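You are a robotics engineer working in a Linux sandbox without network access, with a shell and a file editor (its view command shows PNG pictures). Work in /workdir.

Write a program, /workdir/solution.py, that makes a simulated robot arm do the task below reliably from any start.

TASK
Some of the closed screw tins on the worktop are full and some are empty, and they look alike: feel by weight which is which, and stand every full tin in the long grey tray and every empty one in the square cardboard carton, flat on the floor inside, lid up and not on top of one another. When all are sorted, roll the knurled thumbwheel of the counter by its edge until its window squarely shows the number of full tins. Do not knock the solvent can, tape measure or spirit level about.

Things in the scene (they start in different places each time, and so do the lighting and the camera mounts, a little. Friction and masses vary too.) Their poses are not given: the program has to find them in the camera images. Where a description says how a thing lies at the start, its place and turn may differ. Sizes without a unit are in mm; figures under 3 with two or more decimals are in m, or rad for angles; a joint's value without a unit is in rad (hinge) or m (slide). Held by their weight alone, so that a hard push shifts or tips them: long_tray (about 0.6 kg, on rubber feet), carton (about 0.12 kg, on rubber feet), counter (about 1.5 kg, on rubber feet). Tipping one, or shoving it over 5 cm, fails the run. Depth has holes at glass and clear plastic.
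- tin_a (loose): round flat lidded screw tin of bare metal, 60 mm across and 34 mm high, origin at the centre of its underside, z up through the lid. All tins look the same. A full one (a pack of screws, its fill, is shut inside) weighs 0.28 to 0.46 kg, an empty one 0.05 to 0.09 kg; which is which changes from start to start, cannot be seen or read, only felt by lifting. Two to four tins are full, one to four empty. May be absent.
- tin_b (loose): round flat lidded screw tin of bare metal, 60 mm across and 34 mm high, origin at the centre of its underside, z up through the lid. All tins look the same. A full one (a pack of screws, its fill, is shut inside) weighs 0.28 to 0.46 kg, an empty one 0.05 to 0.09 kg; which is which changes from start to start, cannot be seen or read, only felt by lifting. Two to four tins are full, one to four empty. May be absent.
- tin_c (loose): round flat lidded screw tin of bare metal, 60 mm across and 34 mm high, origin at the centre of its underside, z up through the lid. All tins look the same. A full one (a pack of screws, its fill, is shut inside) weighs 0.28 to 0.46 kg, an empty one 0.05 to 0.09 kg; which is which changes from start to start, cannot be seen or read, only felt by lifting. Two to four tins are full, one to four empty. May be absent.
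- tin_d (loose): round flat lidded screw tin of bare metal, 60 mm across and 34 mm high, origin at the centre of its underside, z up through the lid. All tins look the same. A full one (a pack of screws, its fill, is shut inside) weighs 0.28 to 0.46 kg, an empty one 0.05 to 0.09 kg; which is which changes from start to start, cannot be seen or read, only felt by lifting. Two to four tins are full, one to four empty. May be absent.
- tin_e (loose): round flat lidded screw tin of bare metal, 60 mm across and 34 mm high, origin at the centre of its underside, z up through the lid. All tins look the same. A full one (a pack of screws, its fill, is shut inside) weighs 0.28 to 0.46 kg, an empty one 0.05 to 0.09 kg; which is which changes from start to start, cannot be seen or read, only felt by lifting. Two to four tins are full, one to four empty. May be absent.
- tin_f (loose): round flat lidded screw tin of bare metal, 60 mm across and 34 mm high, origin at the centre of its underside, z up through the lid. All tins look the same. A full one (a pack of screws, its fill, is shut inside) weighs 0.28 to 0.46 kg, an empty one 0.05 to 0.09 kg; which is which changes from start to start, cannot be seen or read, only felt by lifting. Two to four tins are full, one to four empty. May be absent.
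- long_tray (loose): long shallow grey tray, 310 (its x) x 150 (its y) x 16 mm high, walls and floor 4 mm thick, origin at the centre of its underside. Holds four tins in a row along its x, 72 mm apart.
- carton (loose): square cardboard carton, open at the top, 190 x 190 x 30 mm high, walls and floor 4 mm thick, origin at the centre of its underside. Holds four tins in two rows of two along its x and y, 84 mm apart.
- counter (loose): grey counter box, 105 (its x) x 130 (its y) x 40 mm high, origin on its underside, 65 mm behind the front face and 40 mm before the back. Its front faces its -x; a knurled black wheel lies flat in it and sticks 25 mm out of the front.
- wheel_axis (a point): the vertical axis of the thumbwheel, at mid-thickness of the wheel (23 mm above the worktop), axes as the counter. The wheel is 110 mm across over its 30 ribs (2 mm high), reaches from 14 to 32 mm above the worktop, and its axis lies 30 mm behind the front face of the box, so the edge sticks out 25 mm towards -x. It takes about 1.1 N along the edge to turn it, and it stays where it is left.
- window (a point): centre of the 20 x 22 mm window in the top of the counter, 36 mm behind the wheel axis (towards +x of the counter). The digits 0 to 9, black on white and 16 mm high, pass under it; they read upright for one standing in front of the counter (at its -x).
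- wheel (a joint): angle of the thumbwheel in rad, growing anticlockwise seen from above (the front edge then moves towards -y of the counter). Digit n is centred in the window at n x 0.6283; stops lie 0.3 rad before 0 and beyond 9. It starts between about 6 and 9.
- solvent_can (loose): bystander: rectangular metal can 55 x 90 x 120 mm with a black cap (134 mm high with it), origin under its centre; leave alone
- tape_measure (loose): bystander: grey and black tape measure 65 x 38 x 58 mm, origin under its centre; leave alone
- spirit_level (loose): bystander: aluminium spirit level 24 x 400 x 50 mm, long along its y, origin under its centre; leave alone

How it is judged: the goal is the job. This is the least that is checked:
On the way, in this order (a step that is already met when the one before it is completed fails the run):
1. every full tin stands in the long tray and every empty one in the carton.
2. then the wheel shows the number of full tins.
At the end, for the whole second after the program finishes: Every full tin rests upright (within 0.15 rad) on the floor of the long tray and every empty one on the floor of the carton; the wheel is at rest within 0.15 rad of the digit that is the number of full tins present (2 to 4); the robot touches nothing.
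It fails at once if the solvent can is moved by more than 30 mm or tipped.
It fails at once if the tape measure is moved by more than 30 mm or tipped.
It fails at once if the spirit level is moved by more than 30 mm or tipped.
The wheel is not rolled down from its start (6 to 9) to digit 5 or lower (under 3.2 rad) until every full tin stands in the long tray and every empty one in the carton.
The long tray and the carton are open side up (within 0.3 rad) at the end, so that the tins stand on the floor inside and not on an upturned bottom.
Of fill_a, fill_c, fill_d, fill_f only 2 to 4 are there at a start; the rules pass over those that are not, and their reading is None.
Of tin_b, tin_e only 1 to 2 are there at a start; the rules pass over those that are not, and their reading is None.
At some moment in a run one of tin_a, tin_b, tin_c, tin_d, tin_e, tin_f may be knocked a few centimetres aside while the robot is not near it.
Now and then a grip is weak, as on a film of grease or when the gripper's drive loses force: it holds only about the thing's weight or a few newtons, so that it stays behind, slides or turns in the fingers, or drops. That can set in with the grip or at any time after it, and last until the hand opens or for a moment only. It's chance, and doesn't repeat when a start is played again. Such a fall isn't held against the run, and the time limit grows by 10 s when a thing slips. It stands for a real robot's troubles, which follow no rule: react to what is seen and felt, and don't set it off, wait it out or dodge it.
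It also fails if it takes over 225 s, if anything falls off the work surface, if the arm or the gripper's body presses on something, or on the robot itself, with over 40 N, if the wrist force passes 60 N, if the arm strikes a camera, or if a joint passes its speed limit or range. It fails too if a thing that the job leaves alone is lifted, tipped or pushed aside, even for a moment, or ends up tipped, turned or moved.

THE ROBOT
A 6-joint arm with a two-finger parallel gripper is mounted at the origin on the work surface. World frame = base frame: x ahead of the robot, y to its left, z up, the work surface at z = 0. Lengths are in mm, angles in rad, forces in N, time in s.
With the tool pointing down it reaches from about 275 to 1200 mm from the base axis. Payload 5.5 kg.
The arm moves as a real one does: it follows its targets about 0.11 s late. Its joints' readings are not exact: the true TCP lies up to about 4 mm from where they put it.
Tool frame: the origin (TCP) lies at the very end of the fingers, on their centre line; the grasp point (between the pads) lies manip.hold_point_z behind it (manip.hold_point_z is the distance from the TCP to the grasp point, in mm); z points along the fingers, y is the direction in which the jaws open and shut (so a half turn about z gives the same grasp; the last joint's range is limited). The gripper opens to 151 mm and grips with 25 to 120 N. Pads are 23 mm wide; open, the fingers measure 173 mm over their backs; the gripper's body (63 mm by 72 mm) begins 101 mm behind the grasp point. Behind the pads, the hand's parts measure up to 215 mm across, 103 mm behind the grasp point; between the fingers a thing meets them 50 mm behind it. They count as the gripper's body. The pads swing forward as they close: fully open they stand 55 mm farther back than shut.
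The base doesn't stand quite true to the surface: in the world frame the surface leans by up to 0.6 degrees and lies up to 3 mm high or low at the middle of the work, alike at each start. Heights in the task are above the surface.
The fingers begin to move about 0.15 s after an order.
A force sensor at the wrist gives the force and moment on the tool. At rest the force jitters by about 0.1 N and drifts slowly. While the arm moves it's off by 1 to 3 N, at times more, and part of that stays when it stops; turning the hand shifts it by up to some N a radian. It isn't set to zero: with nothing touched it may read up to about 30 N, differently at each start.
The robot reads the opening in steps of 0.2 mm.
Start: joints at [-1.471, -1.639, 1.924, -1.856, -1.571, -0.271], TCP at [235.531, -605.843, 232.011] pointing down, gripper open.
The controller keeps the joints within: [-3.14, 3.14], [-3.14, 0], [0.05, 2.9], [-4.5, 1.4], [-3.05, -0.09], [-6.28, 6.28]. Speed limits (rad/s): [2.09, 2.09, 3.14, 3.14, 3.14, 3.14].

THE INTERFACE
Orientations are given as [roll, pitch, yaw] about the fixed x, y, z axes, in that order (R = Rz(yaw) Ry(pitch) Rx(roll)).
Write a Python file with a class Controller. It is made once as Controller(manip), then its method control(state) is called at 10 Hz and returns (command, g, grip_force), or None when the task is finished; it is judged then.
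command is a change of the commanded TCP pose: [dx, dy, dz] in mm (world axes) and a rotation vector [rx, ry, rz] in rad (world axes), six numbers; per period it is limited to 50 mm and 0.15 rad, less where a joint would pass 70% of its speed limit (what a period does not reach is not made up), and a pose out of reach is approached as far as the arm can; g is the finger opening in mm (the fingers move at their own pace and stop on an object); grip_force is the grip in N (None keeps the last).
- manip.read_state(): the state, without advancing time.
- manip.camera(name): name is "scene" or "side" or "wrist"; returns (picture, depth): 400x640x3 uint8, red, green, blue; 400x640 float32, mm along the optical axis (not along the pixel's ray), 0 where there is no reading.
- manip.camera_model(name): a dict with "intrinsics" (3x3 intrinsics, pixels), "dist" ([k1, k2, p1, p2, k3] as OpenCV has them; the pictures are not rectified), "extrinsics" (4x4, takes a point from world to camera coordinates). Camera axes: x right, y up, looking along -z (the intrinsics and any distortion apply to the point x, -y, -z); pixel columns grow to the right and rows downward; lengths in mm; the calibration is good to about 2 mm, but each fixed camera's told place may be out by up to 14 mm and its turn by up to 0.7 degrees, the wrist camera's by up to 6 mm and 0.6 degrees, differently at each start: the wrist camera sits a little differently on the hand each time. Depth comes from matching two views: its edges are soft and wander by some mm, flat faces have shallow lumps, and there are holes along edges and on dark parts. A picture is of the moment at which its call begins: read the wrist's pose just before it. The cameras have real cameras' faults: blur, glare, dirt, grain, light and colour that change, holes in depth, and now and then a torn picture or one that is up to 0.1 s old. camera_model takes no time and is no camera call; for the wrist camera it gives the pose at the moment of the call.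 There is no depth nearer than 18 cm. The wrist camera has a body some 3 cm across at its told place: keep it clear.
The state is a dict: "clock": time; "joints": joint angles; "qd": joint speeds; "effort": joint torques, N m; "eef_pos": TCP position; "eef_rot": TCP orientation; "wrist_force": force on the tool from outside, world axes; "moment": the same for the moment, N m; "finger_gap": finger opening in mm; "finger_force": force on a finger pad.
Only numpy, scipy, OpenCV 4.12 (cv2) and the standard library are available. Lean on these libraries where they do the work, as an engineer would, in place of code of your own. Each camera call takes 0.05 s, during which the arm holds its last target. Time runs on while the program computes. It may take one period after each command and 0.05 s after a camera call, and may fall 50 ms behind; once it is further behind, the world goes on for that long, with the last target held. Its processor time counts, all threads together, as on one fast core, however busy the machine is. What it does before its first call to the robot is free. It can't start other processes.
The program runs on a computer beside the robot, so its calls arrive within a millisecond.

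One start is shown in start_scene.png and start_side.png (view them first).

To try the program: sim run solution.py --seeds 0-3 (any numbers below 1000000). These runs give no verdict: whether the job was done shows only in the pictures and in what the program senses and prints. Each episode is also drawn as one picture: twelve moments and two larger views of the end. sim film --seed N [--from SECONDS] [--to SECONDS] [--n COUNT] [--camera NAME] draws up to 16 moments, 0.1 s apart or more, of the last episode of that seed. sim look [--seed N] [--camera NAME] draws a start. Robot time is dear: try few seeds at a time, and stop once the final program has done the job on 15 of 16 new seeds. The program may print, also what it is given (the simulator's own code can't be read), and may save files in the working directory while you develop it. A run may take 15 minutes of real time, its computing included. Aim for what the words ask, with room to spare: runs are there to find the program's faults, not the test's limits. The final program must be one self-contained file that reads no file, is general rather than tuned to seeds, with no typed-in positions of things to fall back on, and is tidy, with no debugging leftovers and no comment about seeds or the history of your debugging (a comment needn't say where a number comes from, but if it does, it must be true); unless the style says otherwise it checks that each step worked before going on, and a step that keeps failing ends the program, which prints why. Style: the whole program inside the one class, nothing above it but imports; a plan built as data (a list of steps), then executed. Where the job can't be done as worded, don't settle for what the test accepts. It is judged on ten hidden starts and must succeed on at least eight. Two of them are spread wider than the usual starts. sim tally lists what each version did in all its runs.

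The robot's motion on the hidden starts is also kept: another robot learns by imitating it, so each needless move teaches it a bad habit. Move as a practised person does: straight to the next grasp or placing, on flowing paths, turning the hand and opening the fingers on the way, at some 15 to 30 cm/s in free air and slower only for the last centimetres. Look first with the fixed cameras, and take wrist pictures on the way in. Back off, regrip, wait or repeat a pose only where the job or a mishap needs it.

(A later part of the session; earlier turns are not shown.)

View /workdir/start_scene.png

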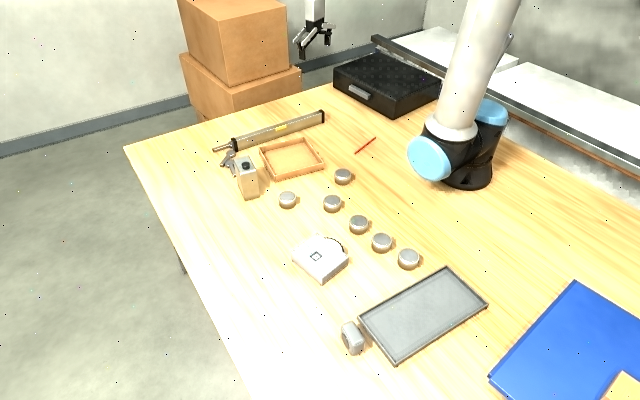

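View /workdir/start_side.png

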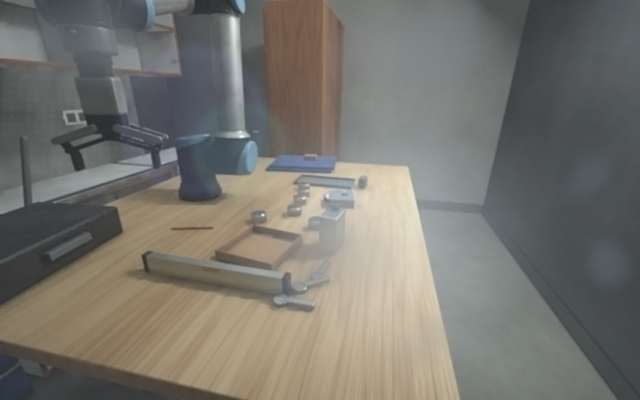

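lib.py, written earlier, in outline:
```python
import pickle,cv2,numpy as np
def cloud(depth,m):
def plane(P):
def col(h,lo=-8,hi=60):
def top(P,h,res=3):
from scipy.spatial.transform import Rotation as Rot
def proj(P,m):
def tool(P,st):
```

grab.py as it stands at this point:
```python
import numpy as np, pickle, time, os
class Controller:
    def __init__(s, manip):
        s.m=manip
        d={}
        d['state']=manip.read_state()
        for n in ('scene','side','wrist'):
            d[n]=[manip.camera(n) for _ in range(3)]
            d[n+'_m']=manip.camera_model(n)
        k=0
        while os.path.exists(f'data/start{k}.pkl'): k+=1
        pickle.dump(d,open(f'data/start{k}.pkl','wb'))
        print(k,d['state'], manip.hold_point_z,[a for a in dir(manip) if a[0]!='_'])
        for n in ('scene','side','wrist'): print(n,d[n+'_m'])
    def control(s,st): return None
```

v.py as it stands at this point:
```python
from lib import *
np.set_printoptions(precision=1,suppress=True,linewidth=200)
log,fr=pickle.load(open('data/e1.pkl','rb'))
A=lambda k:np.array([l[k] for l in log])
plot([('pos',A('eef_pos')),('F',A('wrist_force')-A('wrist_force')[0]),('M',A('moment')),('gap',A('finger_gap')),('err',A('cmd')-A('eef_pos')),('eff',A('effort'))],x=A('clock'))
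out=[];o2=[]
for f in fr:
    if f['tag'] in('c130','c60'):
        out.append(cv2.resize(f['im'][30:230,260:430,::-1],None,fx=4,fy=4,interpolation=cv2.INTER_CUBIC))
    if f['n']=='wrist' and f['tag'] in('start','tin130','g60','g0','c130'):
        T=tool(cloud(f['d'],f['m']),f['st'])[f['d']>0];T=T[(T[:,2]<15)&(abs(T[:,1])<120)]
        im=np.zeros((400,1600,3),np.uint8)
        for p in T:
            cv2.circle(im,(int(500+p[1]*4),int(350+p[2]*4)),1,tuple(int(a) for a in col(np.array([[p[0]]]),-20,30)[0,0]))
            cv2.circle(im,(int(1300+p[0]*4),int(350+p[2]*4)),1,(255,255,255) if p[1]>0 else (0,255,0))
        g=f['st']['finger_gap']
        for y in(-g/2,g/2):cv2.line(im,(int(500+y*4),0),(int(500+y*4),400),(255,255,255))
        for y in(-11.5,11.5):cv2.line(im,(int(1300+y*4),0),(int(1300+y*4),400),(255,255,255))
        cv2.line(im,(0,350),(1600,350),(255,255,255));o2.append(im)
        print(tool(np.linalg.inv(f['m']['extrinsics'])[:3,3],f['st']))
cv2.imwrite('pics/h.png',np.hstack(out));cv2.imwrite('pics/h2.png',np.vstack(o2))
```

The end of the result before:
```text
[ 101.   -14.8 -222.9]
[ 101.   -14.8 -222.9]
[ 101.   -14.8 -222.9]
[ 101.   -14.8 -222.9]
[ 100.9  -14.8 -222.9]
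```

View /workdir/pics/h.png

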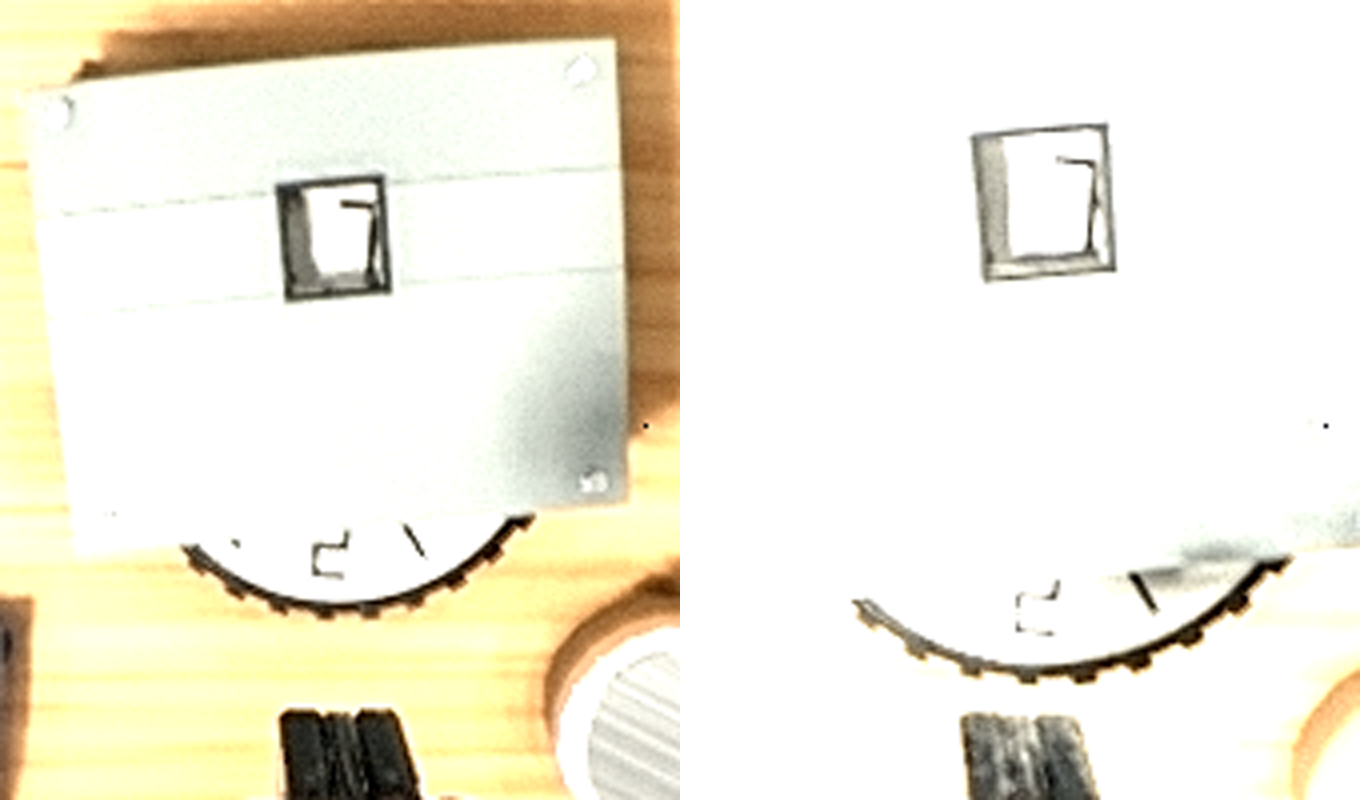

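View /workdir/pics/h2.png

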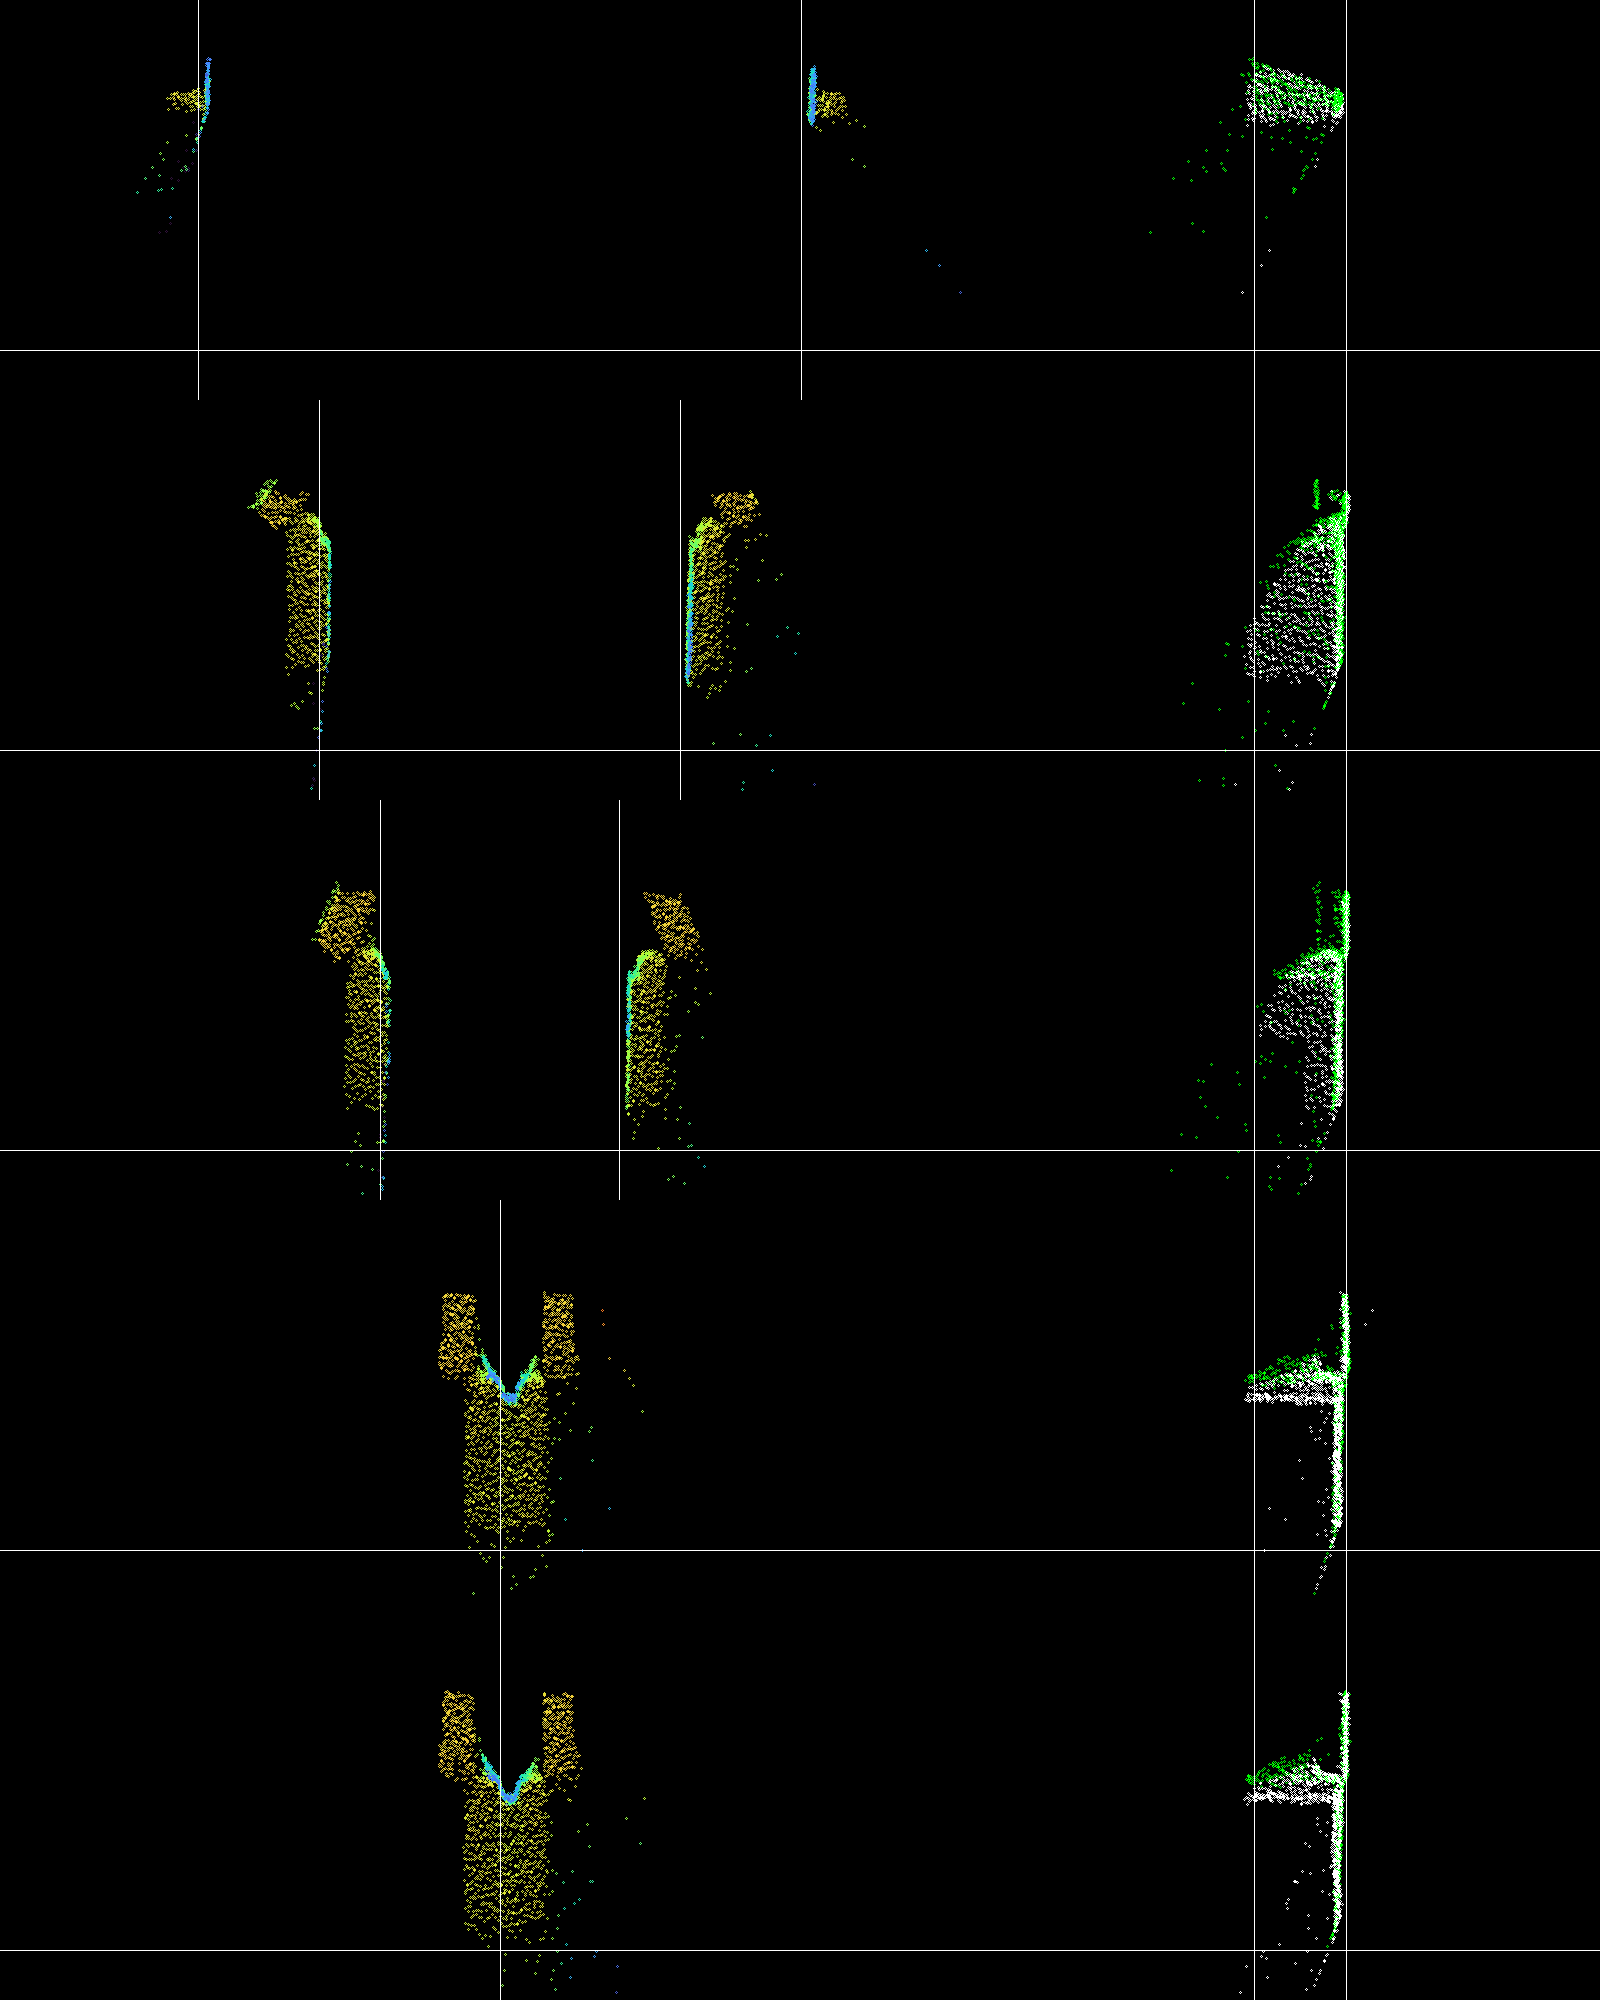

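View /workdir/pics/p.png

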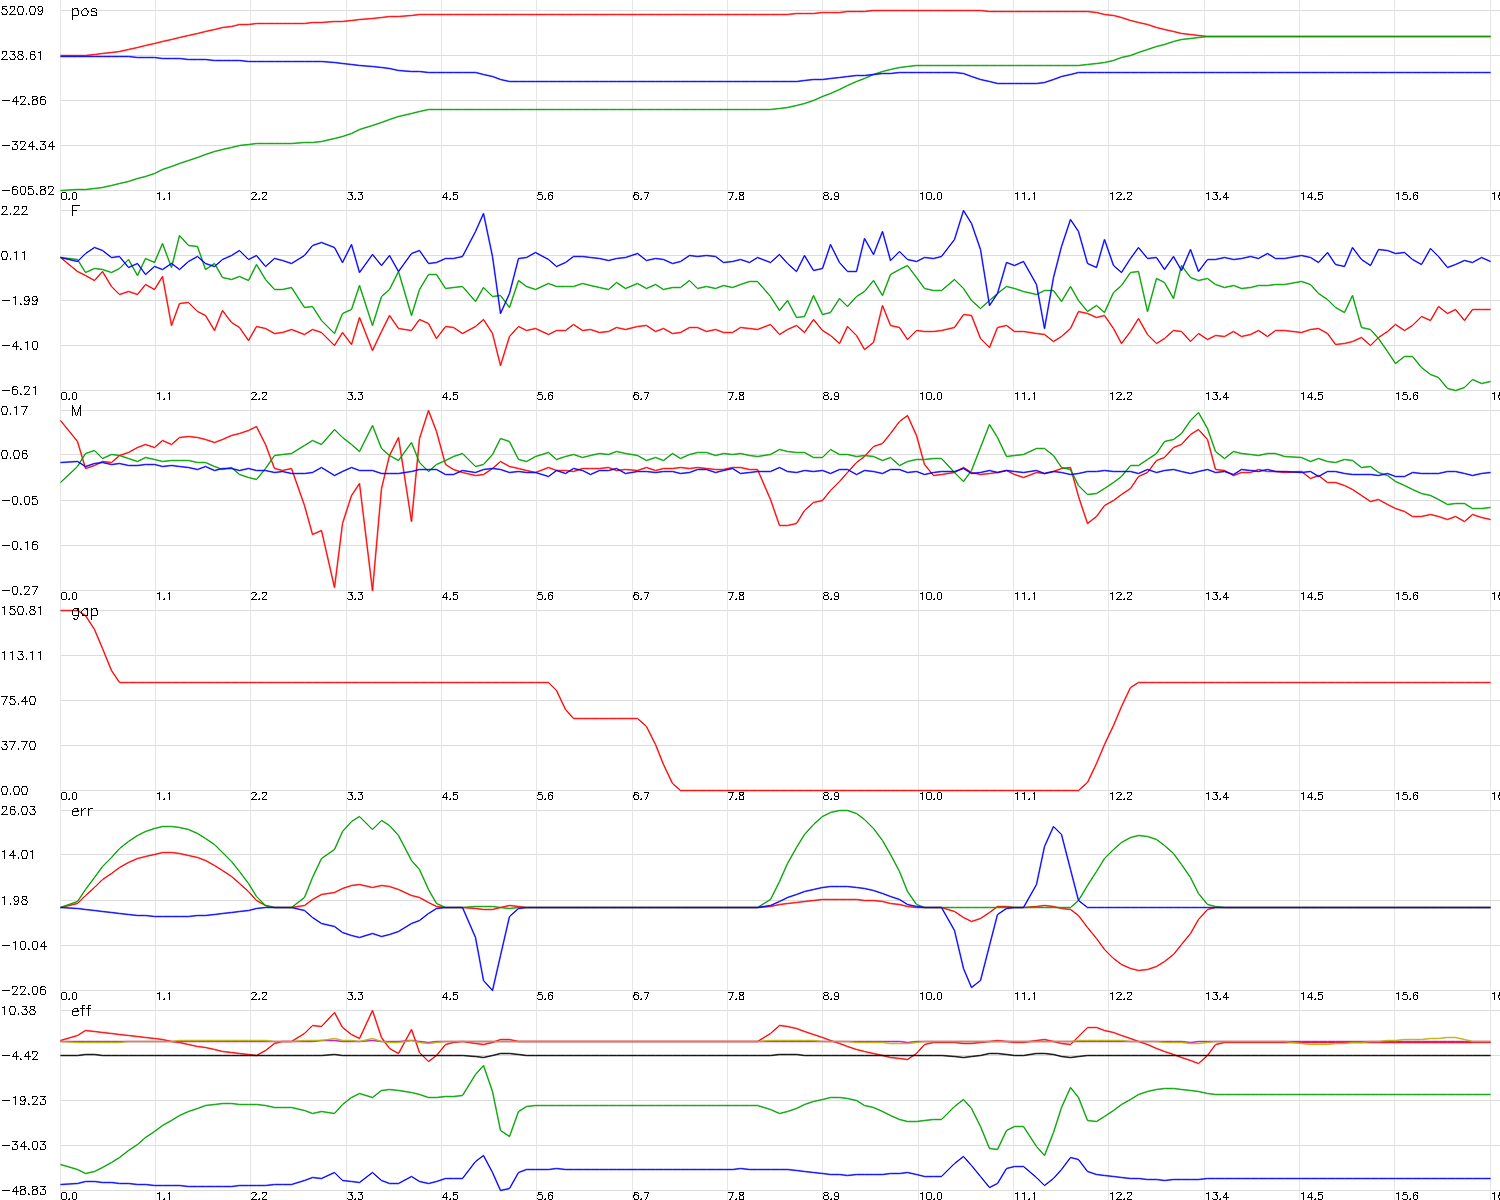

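```bash
cd /workdir; cat > perc.txt <<'E'
    # ------------------------------------------------------------------ geometry

    @staticmethod
    def turn(angle):
        c, s = np.cos(angle), np.sin(angle)
        return np.array([[c, -s], [s, c]])

    @staticmethod
    def wrap(angle, period=2 * np.pi):
        return (angle + period / 2) % period - period / 2

    def to_local(self, pose, xy):
        return (xy - pose[:2]) @ self.turn(pose[2])

    def to_world(self, pose, xy):
        return np.asarray(xy) @ self.turn(pose[2]).T + pose[:2]

    @staticmethod
    def box_distance(xy, half):
        """Signed distance of points from a centred rectangle, negative inside."""
        d = np.abs(xy) - half
        return np.linalg.norm(np.maximum(d, 0), axis=-1) + np.minimum(d.max(axis=-1), 0)

    @staticmethod
    def grid(half, step):
        """Coordinates of the cells of a square map about its centre; x runs along the columns."""
        axis = np.arange(-(half // step), half // step + 1) * float(step)
        return np.stack(np.meshgrid(axis, axis), axis=-1)

    # ------------------------------------------------------------------ pictures

    def look(self, name):
        """Take a picture; return it with its points and their heights above the worktop."""
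        state = self.manip.read_state()
        model = self.manip.camera_model(name)
        picture, depth = self.manip.camera(name)
        camera = np.linalg.inv(model["extrinsics"]) @ np.diag([1.0, -1.0, -1.0, 1.0])
        hand = Rotation.from_euler("xyz", state["eef_rot"]).as_matrix()
        camera[:3, 3] += hand @ self.wrist_fix if name == "wrist" else np.append(self.scene_fix, 0)
        seen = np.where(depth > 0, depth, np.float32("nan"))
        points = cv2.transform(self.rays[name] * seen[..., None], camera[:3])
        plane = self.fit_worktop(points[::6, ::6].reshape(-1, 3))
        if plane is None:
            return None
        height = points[..., 2] - (points[..., :2] @ plane[:2].astype(np.float32) + np.float32(plane[2]))
        return SimpleNamespace(name=name, model=model, camera=camera, picture=picture, depth=depth, points=points,
                               height=height, plane=plane, hand=hand, tcp=state["eef_pos"], gap=state["finger_gap"])

    def fit_worktop(self, points):
        """Plane z = a x + b y + c through the bare worktop."""
        points = points[(np.abs(points[:, 2]) < 45) & (self.box_distance(points[:, :2] - self.WORK_CENTRE, self.WORK_HALF) < 0)]
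        for box in self.boxes:
            points = points[self.box_distance(self.to_local(box.pose, points[:, :2]), box.half) > 15]
        if len(points) < 200:
            return None
        basis = np.c_[points[:, :2], np.ones(len(points))]
        plane = np.array([0, 0, np.median(points[:, 2])])
        for band in (14, 8, 5, 3, 3):
            near = np.abs(basis @ plane - points[:, 2]) < band
            plane = np.linalg.lstsq(basis[near], points[near, 2], rcond=None)[0]
        return plane

    def top_view(self, view, image, pose, half, step, level, smooth=False):
        """Resample an image as a square map about `pose`, true to scale `level` above the worktop."""
        cells = int(half // step)
        ground = np.c_[self.turn(pose[2]) * step, self.to_world(pose, [-cells * step] * 2)]
        lift = np.vstack([ground, view.plane[:2] @ ground + [0, 0, view.plane[2] + level], [0, 0, 1]])
        to_camera = (np.linalg.inv(view.camera) @ lift)[:3]
        maps = cv2.initUndistortRectifyMap(view.model["intrinsics"], view.model["dist"], np.linalg.inv(to_camera),
                                           np.eye(3), (2 * cells + 1,) * 2, cv2.CV_32FC1)
        return cv2.remap(image, *maps, cv2.INTER_LINEAR if smooth else cv2.INTER_NEAREST, borderValue=np.nan)

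    # ------------------------------------------------------------------ finding things

    @staticmethod
    def share(hits, known, stencil):
        """At each cell, the share of the known cells under the stencil that are hits."""
        stencil = stencil.astype(np.float32) / stencil.sum()
        hits, known = (cv2.filter2D(m.astype(np.float32), -1, stencil, borderType=cv2.BORDER_CONSTANT) for m in (hits, known))
        return hits / np.maximum(known, 0.45)

    def search(self, view, level, reach, period, parts):
        """Best pose of a shape on the worktop. Its parts are (cells -> stencil, lowest, highest, weight)."""
        step, half = 4, self.WORK_HALF.max()
        heights = self.top_view(view, view.height, np.append(self.WORK_CENTRE, 0), half, step, level)
        layers = [((heights > low) & (heights < high)).astype(np.float32) for _, low, high, _ in parts]
        cells, best = self.grid(reach, step), (-np.inf, None)
        for yaw in np.arange(-period / 2, period / 2, np.pi / 36):
            score = 0
            for layer, (shape, _, _, weight) in zip(layers, parts):
                stencil = shape(cells @ self.turn(yaw)).astype(np.float32)
                score = score + cv2.filter2D(layer, -1, stencil * (weight / stencil.sum()), borderType=cv2.BORDER_CONSTANT)
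            _, top, _, at = cv2.minMaxLoc(score)
            if top > best[0]:
                best = (top, np.append(self.WORK_CENTRE + (np.array(at) - half // step) * step, yaw))
        return best

    def search_box(self, view, box):
        edge = lambda xy: self.box_distance(xy, box.half - 2)
        low = 4 + 0.3 * (box.rim - 4)
        return self.search(view, 0.7 * box.rim, np.hypot(*box.half) + 24, box.period, [
            (lambda xy: np.abs(edge(xy)) < 5, low, box.rim + 5, 1.0),
            (lambda xy: edge(xy) < -24, low, np.inf, -1.0),
            (lambda xy: np.abs(edge(xy) - 20) < 4, low, np.inf, -0.5)])

    def search_counter(self, view):
        case = lambda xy: self.box_distance(xy - self.CASE_CENTRE, self.CASE_HALF)
        wheel = lambda xy: np.linalg.norm(xy, axis=-1) - self.WHEEL_R
        return self.search(view, self.CASE_TOP - 2, 120, 2 * np.pi, [
            (lambda xy: case(xy) < 0, self.CASE_TOP - 5, self.CASE_TOP + 6, 1.0),
            (lambda xy: (case(xy) > 3) & (wheel(xy) < -3), self.WHEEL_TOP - 10, self.WHEEL_TOP + 4, 0.3),
            (lambda xy: np.abs(np.minimum(case(xy), wheel(xy)) - 10) < 5, self.WHEEL_TOP - 6, np.inf, -1.0)])

    def fit_pose(self, pose, points, distance, scale):
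        """Move a pose until the points lie on the outline `distance` = 0. What they leave open stays as it was."""
        def misfit(change):
            return np.r_[distance(self.to_local(pose + change, points)), change * [0.3, 0.3, 30]]
        change = np.zeros(3)
        for width in (4 * scale, scale):
            change = least_squares(misfit, change, loss="cauchy", f_scale=width, x_scale=[1, 1, 0.01], max_nfev=12).x
        return pose + change

    def refine_box(self, view, box):
        """Fit the tray or the carton to the points on its rim."""
        points = view.points[(view.height > 4 + 0.45 * (box.rim - 4)) & (view.height < box.rim + 3)][:, :2]
        points = points[np.abs(self.box_distance(self.to_local(box.pose, points), box.half - 2)) < 14]
        for tin in self.tins:
            points = points[np.linalg.norm(points - tin.xy, axis=1) > self.TIN_R + 6]
        if len(points) < 150:
            return False
        box.pose = self.fit_pose(box.pose, points[::len(points) // 400 + 1], lambda xy: self.box_distance(xy, box.half - 2), 2.0)
        return True

    def outline(self, view, pose, half, level, low):
        """Points, in the frame of `pose`, on the outlines of what stands between `low` and just over `level`."""
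        heights = self.top_view(view, view.height, pose, half, 1, level)
        mask = ((heights > low) & (heights < level + 8)).astype(np.uint8)
        mask = cv2.morphologyEx(mask, cv2.MORPH_CLOSE, np.ones((3, 3), np.uint8))
        contours = [c[:, 0] for c in cv2.findContours(mask, cv2.RETR_EXTERNAL, cv2.CHAIN_APPROX_NONE)[0] if len(c) > 30]
        return np.vstack(contours or [np.empty((0, 2))]) - float(half)

    def refine_counter(self, view):
        """Fit the counter to the outline of its top."""
        edge = lambda xy: self.box_distance(xy - self.CASE_CENTRE, self.CASE_HALF - 1)
        points = self.outline(view, self.counter, 110, self.CASE_TOP, self.CASE_TOP - 4)
        points = points[np.abs(edge(points)) < 15]
        if len(points) < 200:
            return False
        self.counter = self.fit_pose(self.counter, self.to_world(self.counter, points), edge, 1.0)
        return True

    def find_lids(self, view, centre, half):
        """Centres and heights of the level lids within a square."""
        step, level = 3, self.TIN_H + 2
        heights = self.top_view(view, view.height, np.append(centre, 0), half, step, level)
        known, radius = heights < level + 12, np.linalg.norm(self.grid(45, step), axis=-1)
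        score = (self.share(np.abs(heights - level) < 7, known, radius < self.TIN_R - 5)
                 - self.share(known & (heights > level - 9), known, (radius > self.TIN_R + 5) & (radius < self.TIN_R + 12)))
        lids = []
        while True:
            _, top, _, at = cv2.minMaxLoc(score)
            if top < 0.55:
                return lids
            cv2.circle(score, at, 45 // step, 0, -1)
            lid = self.fit_lid(view, centre + (np.array(at) - half // step) * step)
            if lid is not None:
                lids.append(lid)

    def fit_lid(self, view, guess):
        """Fit a disc to a lid, which may be tilted. None if what lies there is not a lid."""
        ...
E
cat > v.py <<'E'
from lib import *
np.set_printoptions(precision=1,suppress=True,linewidth=200)
D=[pickle.load(open(f'data/start{k}.pkl','rb')) for k in range(8)]
for d in D:
  for k in range(2):
    dep=d['wrist'][k][1];T=tool(cloud(dep,d['wrist_m']),d['state'])[dep>0];g=d['state']['finger_gap']/2
    T=T[(T[:,2]<-40)&(abs(T[:,0])<25)&(abs(abs(T[:,1])-g-4)<16)]
    o=[]
    for s in(-1,1):
        Q=T[T[:,1]*s>0];xf=np.percentile(Q[:,0],85);I=Q[Q[:,0]<xf-5];y=np.median(I[:,1]);F=Q[(abs((Q[:,1]-y)*s-5.5)<3.5)&(Q[:,0]>xf-4)]
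        I=I[abs(I[:,1]-y)<1.5]
        o+=[len(I),y-s*g,np.median(F[:,0]),np.percentile(I[:,2],97),np.percentile(I[:,0],3),len(F)]
    print(np.array(o))
E
python3 v.py
```

```text
[164.    2.2   9.8 -57.8 -12.6  56.  315.    2.6  10.3 -57.2 -12.3  66. ]
[174.    2.2   9.7 -57.8 -13.8  60.  302.    2.7   9.8 -57.3 -12.4  60. ]
[204.   -3.   10.7 -58.5 -12.3  69.  280.   -3.2  11.2 -57.7 -10.8  55. ]
[186.   -3.1  10.5 -57.7 -11.5  62.  290.   -3.3  10.9 -57.2 -11.2  56. ]
[230.    1.7   9.  -54.3 -13.3 106.  329.    1.8   8.3 -56.6 -14.   53. ]
[233.    1.8   9.2 -55.7 -12.7 108.  319.    1.8   8.1 -56.4 -14.1  73. ]
[160.    0.9  13.  -59.2  -9.4  36.  258.    1.2  13.4 -58.1  -9.1  39. ]
[149.    0.7  12.8 -57.1  -8.9  25.  252.    1.3  12.9 -58.1  -8.9  38. ]
[245.    0.9  13.4 -51.9  -7.8 117.  324.    1.   14.3 -50.9  -7.6  65. ]
[228.    0.9  13.3 -51.9  -8.1 119.  339.    1.   14.3 -51.4  -7.7  97. ]
[185.    2.2  17.2 -52.4  -4.2  83.  299.    2.2  16.2 -53.2  -5.1  74. ]
[180.    2.2  17.3 -53.6  -4.3  74.  309.    2.4  16.5 -53.1  -5.6  61. ]
[110.    2.3  12.  -58.1 -11.1  20.  211.    2.8  12.4 -59.7  -9.3  18. ]
[114.    2.4  11.8 -59.6  -9.6  21.  207.    2.8  12.5 -59.6  -9.7  16. ]
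[195.   -0.6  12.2 -57.1  -9.9  64.  236.   -0.6  12.7 -57.8  -8.6  31. ]
[186.   -0.8  12.5 -56.8  -9.8  59.  242.   -0.7  13.  -57.6  -8.6  42. ]
```

```bash
cd /workdir; python3 - <<'E'
perc=open('perc.txt').read()
perc=perc[:perc.index('    def fit_lid')]
head='''from types import SimpleNamespace

import cv2
import numpy as np
from scipy.optimize import least_squares, linear_sum_assignment
from scipy.spatial.transform import Rotation


class Controller:
    """Sorts screw tins by their weight, then rolls the counter to the number of full ones.

    Lengths are in mm. A thing's pose is (x, y, yaw); the hand's is (x, y, z, yaw, pitch), pointing down at
    pitch 0. The steps of the plan are generators that yield once per control period.
    """

    class Failed(Exception):
        """A step did not have its effect."""

    PERIOD = 0.1
    WORK_CENTRE, WORK_HALF = np.array([600.0, 0.0]), np.array([450.0, 700.0])  # the part of the worktop that is searched
    BASE_R = 260                       # what is seen nearer to the base axis is the robot

    TIN_R, TIN_H, FLOOR = 30, 34, 4
    FULL_ABOVE, DOUBT = 1.8, 0.5       # N: the weight that parts full from empty, and the band about it that is unclear
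    CASE_CENTRE, CASE_HALF, CASE_TOP = np.array([22.5, 0.0]), np.array([52.5, 65.0]), 40  # about the wheel's axis
    WHEEL_R, WHEEL_TOP, DIGIT_R, DIGIT_STEP = 55, 32, 36, np.pi / 5

    PAD_HALF, FINGER = 11.5, 11        # half the width of a pad, thickness of a finger
    OPEN, RELEASE, SQUEEZE, GRIP = 84, 72, 40, 30
    FAST, SLOW, TURN_RATE = 280, 110, 1.3
    CRUISE, HOVER, GRASP = 72, 40, 3   # heights of the TCP above the surface

    def __init__(self, manip):
        self.manip = manip
        self.state = manip.read_state()
        self.pose = np.r_[self.state["eef_pos"], self.state["eef_rot"][2], 0.0]
        self.queue = np.zeros((0, 5))
        self.opening = self.state["finger_gap"]
        self.rays = {name: self.pixel_rays(manip.camera_model(name)) for name in ("scene", "wrist")}
        self.wrist_fix, self.wrist_fixes, self.scene_fix, self.registered = np.zeros(3), [], np.zeros(2), False
        self.levels = []
        self.tins, self.boxes, self.tin_count, self.held = [], [], 0, None
        self.tray = self.carton = self.counter = self.clutter = None
        self.program = self.execute()

    def control(self, state):
        self.state = state
        if next(self.program, "finished") == "finished":
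            return None
        change = self.queue[:1].sum(axis=0)
        self.queue = self.queue[1:]
        turn = self.attitude(self.pose + change) * self.attitude(self.pose).inv()
        self.pose = self.pose + change
        return np.r_[change[:3], turn.as_rotvec()], self.opening, self.GRIP

'''
open('head.txt','w').write(head)
perc+='''    def fit_lid(self, view, guess):
        """Fit a circle to the outline of a lid; None if what lies there is not round."""
        pose = np.append(guess, 0)
        middle = self.top_view(view, view.height, pose, 16, 2, self.TIN_H + 2)
        middle = middle[np.abs(middle - self.TIN_H - 2) < 10]
        if middle.size < 20:
            return None
        top, slack = float(np.median(middle)), 2.0 if view.name == "wrist" else 5.0
        points = self.outline(view, pose, 44, top, top - 3 * slack)
        points = points[np.abs(np.linalg.norm(points, axis=1) - self.TIN_R) < 11]
        if len(points) < 50:
            return None
        centre = np.zeros(2)
        for width in (6, 4, 3, slack, slack, slack):
            radius = np.linalg.norm(points - centre, axis=1)
            off = radius - (self.TIN_R - 1)
            weight = 1 / (1 + (off / width) ** 2)
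            centre += np.linalg.lstsq((points - centre) * (weight / radius)[:, None], off * weight, rcond=None)[0]
        on_circle = points[np.abs(off) < slack] - centre
        sectors = np.unique(np.arctan2(on_circle[:, 1], on_circle[:, 0]) // (np.pi / 12))
        return SimpleNamespace(xy=guess + centre, top=top, round=len(sectors)) if len(sectors) >= 13 else None

    @staticmethod
    def pixel_rays(model):
        """The ray through each pixel, scaled to unit depth."""
        x, y = cv2.initInverseRectificationMap(model["intrinsics"], model["dist"], np.eye(3), np.eye(3), (640, 400), cv2.CV_32FC1)
        return np.dstack([x, y, np.ones_like(x)])

    @staticmethod
    def attitude(pose):
        return Rotation.from_euler("xyz", [np.pi, pose[4], pose[3]])

    def execute(self):
        yield
'''
open('t0.py','w').write(head+perc)
open('perc.txt','w').write(perc)
E
cat > off.py <<'E'
from lib import *
import time
from types import SimpleNamespace as NS
np.set_printoptions(precision=2,suppress=True,linewidth=200)
cv2.setNumThreads(1)
class Fake:
    def __init__(s,d): s.d=d; s.k=0; s.f=None
    def read_state(s): return s.f['st'] if s.f else s.d['state']
    def camera_model(s,n): return s.f['m'] if s.f else s.d[n+'_m']
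    def camera(s,n):
        if s.f: return s.f['im'],s.f['d']
        s.k+=1; return s.d[n][s.k%3]
E
cat > v.py <<'E'
from off import *
from t0 import Controller
for k in range(8):
    d=pickle.load(open(f'data/start{k}.pkl','rb'));t=time.time();c=Controller(Fake(d));t0=time.time()
    if k==0:
        P=cloud(np.ones((400,640)),dict(d['wrist_m'],extrinsics=np.eye(4)));print(abs(P*[1,-1,-1]-c.rays['wrist']).max(),abs(P*[1,-1,-1]-c.rays['wrist'])[50:350,100:540].max())
    v=c.look('scene');t1=time.time()
    tray=NS(half=np.array([155,75.]),rim=16,period=np.pi);car=NS(half=np.array([95,95.]),rim=30,period=np.pi/2)
    s=[]
    for b in (tray,car):
        sc,b.pose=c.search_box(v,b);p=b.pose.copy();c.refine_box(v,b);print('  ',round(sc,2),p,b.pose)
    t2=time.time();sc,c.counter=c.search_counter(v);p=c.counter.copy();c.refine_counter(v);print('  ',round(sc,2),p,c.counter);t3=time.time()
    L=c.find_lids(v,c.WORK_CENTRE,700);t4=time.time()
    print(k,np.array([[*l.xy,l.top,l.round] for l in L]).round().tolist(),np.diff([t,t0,t1,t2,t3,t4]))
    if k==0:
        log,fr=pickle.load(open('data/e1.pkl','rb'));c.boxes=[tray,car]
        for f in fr:
            if f['n']!='wrist':continue
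            c.manip.f=f;t=time.time();v=c.look('wrist');L=c.find_lids(v,v.tcp[:2],240)
            print(f['tag'],np.array(sorted([[*l.xy,l.top,l.round] for l in L])).round(1).tolist(),round(time.time()-t,3))
            if f['tag'] in('carton','tin70','tin130'): c.refine_box(v,car);print('   car',car.pose)
            if f['tag'] in('tray','c130'): c.refine_box(v,tray);print('   tray',tray.pose)
            if f['tag'] in('c60','c130'): c.refine_counter(v);print('   cnt',c.counter)
E
python3 v.py
```

```text
0.17288834794116403 0.0002340665240921913
   0.64 [352.   356.    -0.17] [352.32 354.96  -0.15]
   0.99 [ 436.   -316.      0.09] [ 437.56 -314.04    0.08]
   1.13 [560.   172.     0.09] [558.43 172.24   0.1 ]
0 [[473.0, 85.0, 33.0, 18.0], [387.0, 168.0, 34.0, 22.0], [628.0, -203.0, 34.0, 20.0], [497.0, -95.0, 33.0, 24.0], [525.0, -5.0, 32.0, 21.0], [-54.0, -415.0, 39.0, 15.0]] [0.11 0.18 1.3  2.72 0.06]
start [] 0.015
carton [[497.7, -108.6, 33.9, 23.0]] 0.015
   car [ 444.48 -317.95    0.09]
mv [[497.9, -108.4, 33.8, 24.0]] 0.015
mv [[498.7, -108.0, 34.0, 24.0], [526.1, -20.0, 34.1, 24.0]] 0.015
mv [[479.0, 76.2, 33.8, 24.0], [499.7, -107.3, 33.9, 22.0], [527.5, -19.5, 33.9, 24.0], [633.5, -211.9, 33.8, 17.0]] 0.018
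tin130 [[479.9, 75.8, 33.9, 22.0], [500.0, -107.2, 33.9, 23.0], [527.8, -19.3, 33.9, 24.0], [633.2, -211.1, 33.8, 23.0]] 0.018
   car [ 446.55 -317.83    0.09]
tin70 [[393.0, 151.6, 33.9, 13.0], [480.5, 75.2, 34.0, 24.0], [500.7, -107.5, 34.0, 24.0], [528.3, -19.8, 34.0, 24.0], [633.8, -211.8, 33.9, 18.0]] 0.023
   car [ 447.04 -317.64    0.09]
g60 [[480.3, 75.0, 33.9, 22.0], [500.7, -107.6, 34.0, 24.0], [528.4, -20.0, 33.9, 23.0], [633.6, -211.8, 33.7, 18.0]] 0.016
g0 [[393.4, 152.3, 33.8, 13.0], [480.2, 75.5, 34.0, 24.0], [500.9, -107.8, 34.1, 18.0], [528.4, -19.7, 33.9, 24.0], [633.8, -211.9, 33.9, 18.0]] 0.018
c130 [[481.6, 79.4, 34.0, 24.0], [530.2, -16.0, 33.9, 24.0]] 0.016
   tray [360.13 346.65  -0.14]
   cnt [565.25 165.27   0.1 ]
c60 [[482.4, 79.0, 34.1, 24.0], [530.6, -16.0, 34.0, 24.0]] 0.018
   cnt [565.78 164.82   0.09]
tray [[392.6, 160.7, 33.9, 24.0]] 0.015
   tray [360.43 348.6   -0.14]
tray [[165.1, 521.7, 35.9, 13.0]] 0.015
   tray [363.78 347.12  -0.15]
   0.55 [428.   404.     0.17] [429.61 405.81   0.14]
   0.97 [ 492. -288.    0.] [ 495.4  -284.71   -0.04]
   1.2 [648.   -76.    -0.17] [646.46 -75.91  -0.19]
1 [[449.0, 75.0, 35.0, 19.0], [555.0, 221.0, 34.0, 24.0], [455.0, 232.0, 33.0, 24.0], [515.0, -81.0, 34.0, 22.0], [666.0, -217.0, 33.0, 20.0], [747.0, -283.0, 41.0, 19.0], [73.0, 38.0, 40.0, 16.0]] [0.1  0.01 1.14 2.58 0.05]
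   0.57 [368.   384.    -0.09] [369.61 382.29  -0.13]
   0.86 [ 564.   -308.     -0.17] [ 564.95 -309.27   -0.18]
   1.19 [652.   168.     0.17] [649.49 168.14   0.19]
2 [[509.0, 189.0, 34.0, 20.0], [505.0, 72.0, 34.0, 19.0], [617.0, 29.0, 34.0, 22.0], [471.0, -38.0, 34.0, 22.0], [504.0, -123.0, 34.0, 20.0], [426.0, 95.0, 34.0, 21.0], [734.0, -246.0, 39.0, 17.0]] [0.09 0.01 1.14 2.23 0.06]
   0.49 [544. 372.  -0.] [543.16 371.28   0.04]
   0.91 [ 572.   -272.     -0.17] [ 573.71 -268.79   -0.15]
   1.2 [664.     0.    -0.17] [663.93   0.41  -0.12]
3 [[470.0, 175.0, 34.0, 23.0], [508.0, 45.0, 35.0, 24.0], [405.0, -193.0, 35.0, 20.0], [589.0, 184.0, 32.0, 19.0], [540.0, -66.0, 33.0, 20.0], [451.0, -54.0, 31.0, 19.0], [739.0, -254.0, 40.0, 17.0]] [0.12 0.01 1.64 3.7  0.1 ]
   0.64 [492.   364.    -0.09] [491.47 364.84  -0.12]
   0.95 [ 560.   -244.     -0.09] [ 559.63 -243.12   -0.12]
   1.14 [656.     0.    -0.35] [653.29  -0.63  -0.32]
4 [[505.0, 214.0, 35.0, 24.0], [509.0, 115.0, 34.0, 22.0], [458.0, 35.0, 35.0, 20.0], [420.0, -117.0, 33.0, 19.0], [539.0, -48.0, 33.0, 22.0], [731.0, -285.0, 38.0, 17.0]] [0.09 0.01 1.08 2.65 0.08]
   0.59 [556.   400.    -0.09] [558.06 398.59  -0.06]
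   0.95 [ 356.   -308.     -0.17] [ 355.06 -306.     -0.16]
   1.15 [540.  48.  -0.] [541.02  48.99   0.02]
5 [[470.0, -97.0, 35.0, 19.0], [556.0, 176.0, 34.0, 24.0], [442.0, 220.0, 33.0, 20.0], [432.0, 20.0, 34.0, 21.0], [637.0, -124.0, 34.0, 20.0], [561.0, -196.0, 32.0, 19.0], [737.0, -258.0, 40.0, 16.0]] [0.14 0.01 1.14 2.41 0.06]
   0.67 [388. 352.  -0.] [387.42 352.88  -0.02]
   0.92 [ 544.   -300.     -0.09] [ 543.25 -296.58   -0.05]
   1.15 [696.   -72.     0.52] [695.66 -73.7    0.55]
6 [[478.0, 81.0, 34.0, 22.0], [491.0, -12.0, 34.0, 22.0], [593.0, 113.0, 33.0, 21.0], [502.0, 178.0, 34.0, 20.0], [555.0, -78.0, 34.0, 20.0], [742.0, -248.0, 41.0, 18.0]] [0.11 0.01 1.17 2.27 0.06]
   0.7 [488.   304.    -0.09] [486.63 303.76  -0.09]
   0.98 [ 496.   -296.      0.09] [ 498.02 -292.11    0.12]
   1.2 [620.   108.     0.09] [620.24 110.37   0.07]
7 [[432.0, -79.0, 34.0, 18.0], [508.0, 80.0, 33.0, 18.0], [568.0, -22.0, 33.0, 22.0], [520.0, -130.0, 32.0, 18.0], [429.0, 35.0, 32.0, 21.0], [693.0, -307.0, 40.0, 18.0], [79.0, 50.0, 36.0, 17.0], [711.0, -474.0, 40.0, 23.0]] [0.12 0.01 1.16 3.18 0.08]
```

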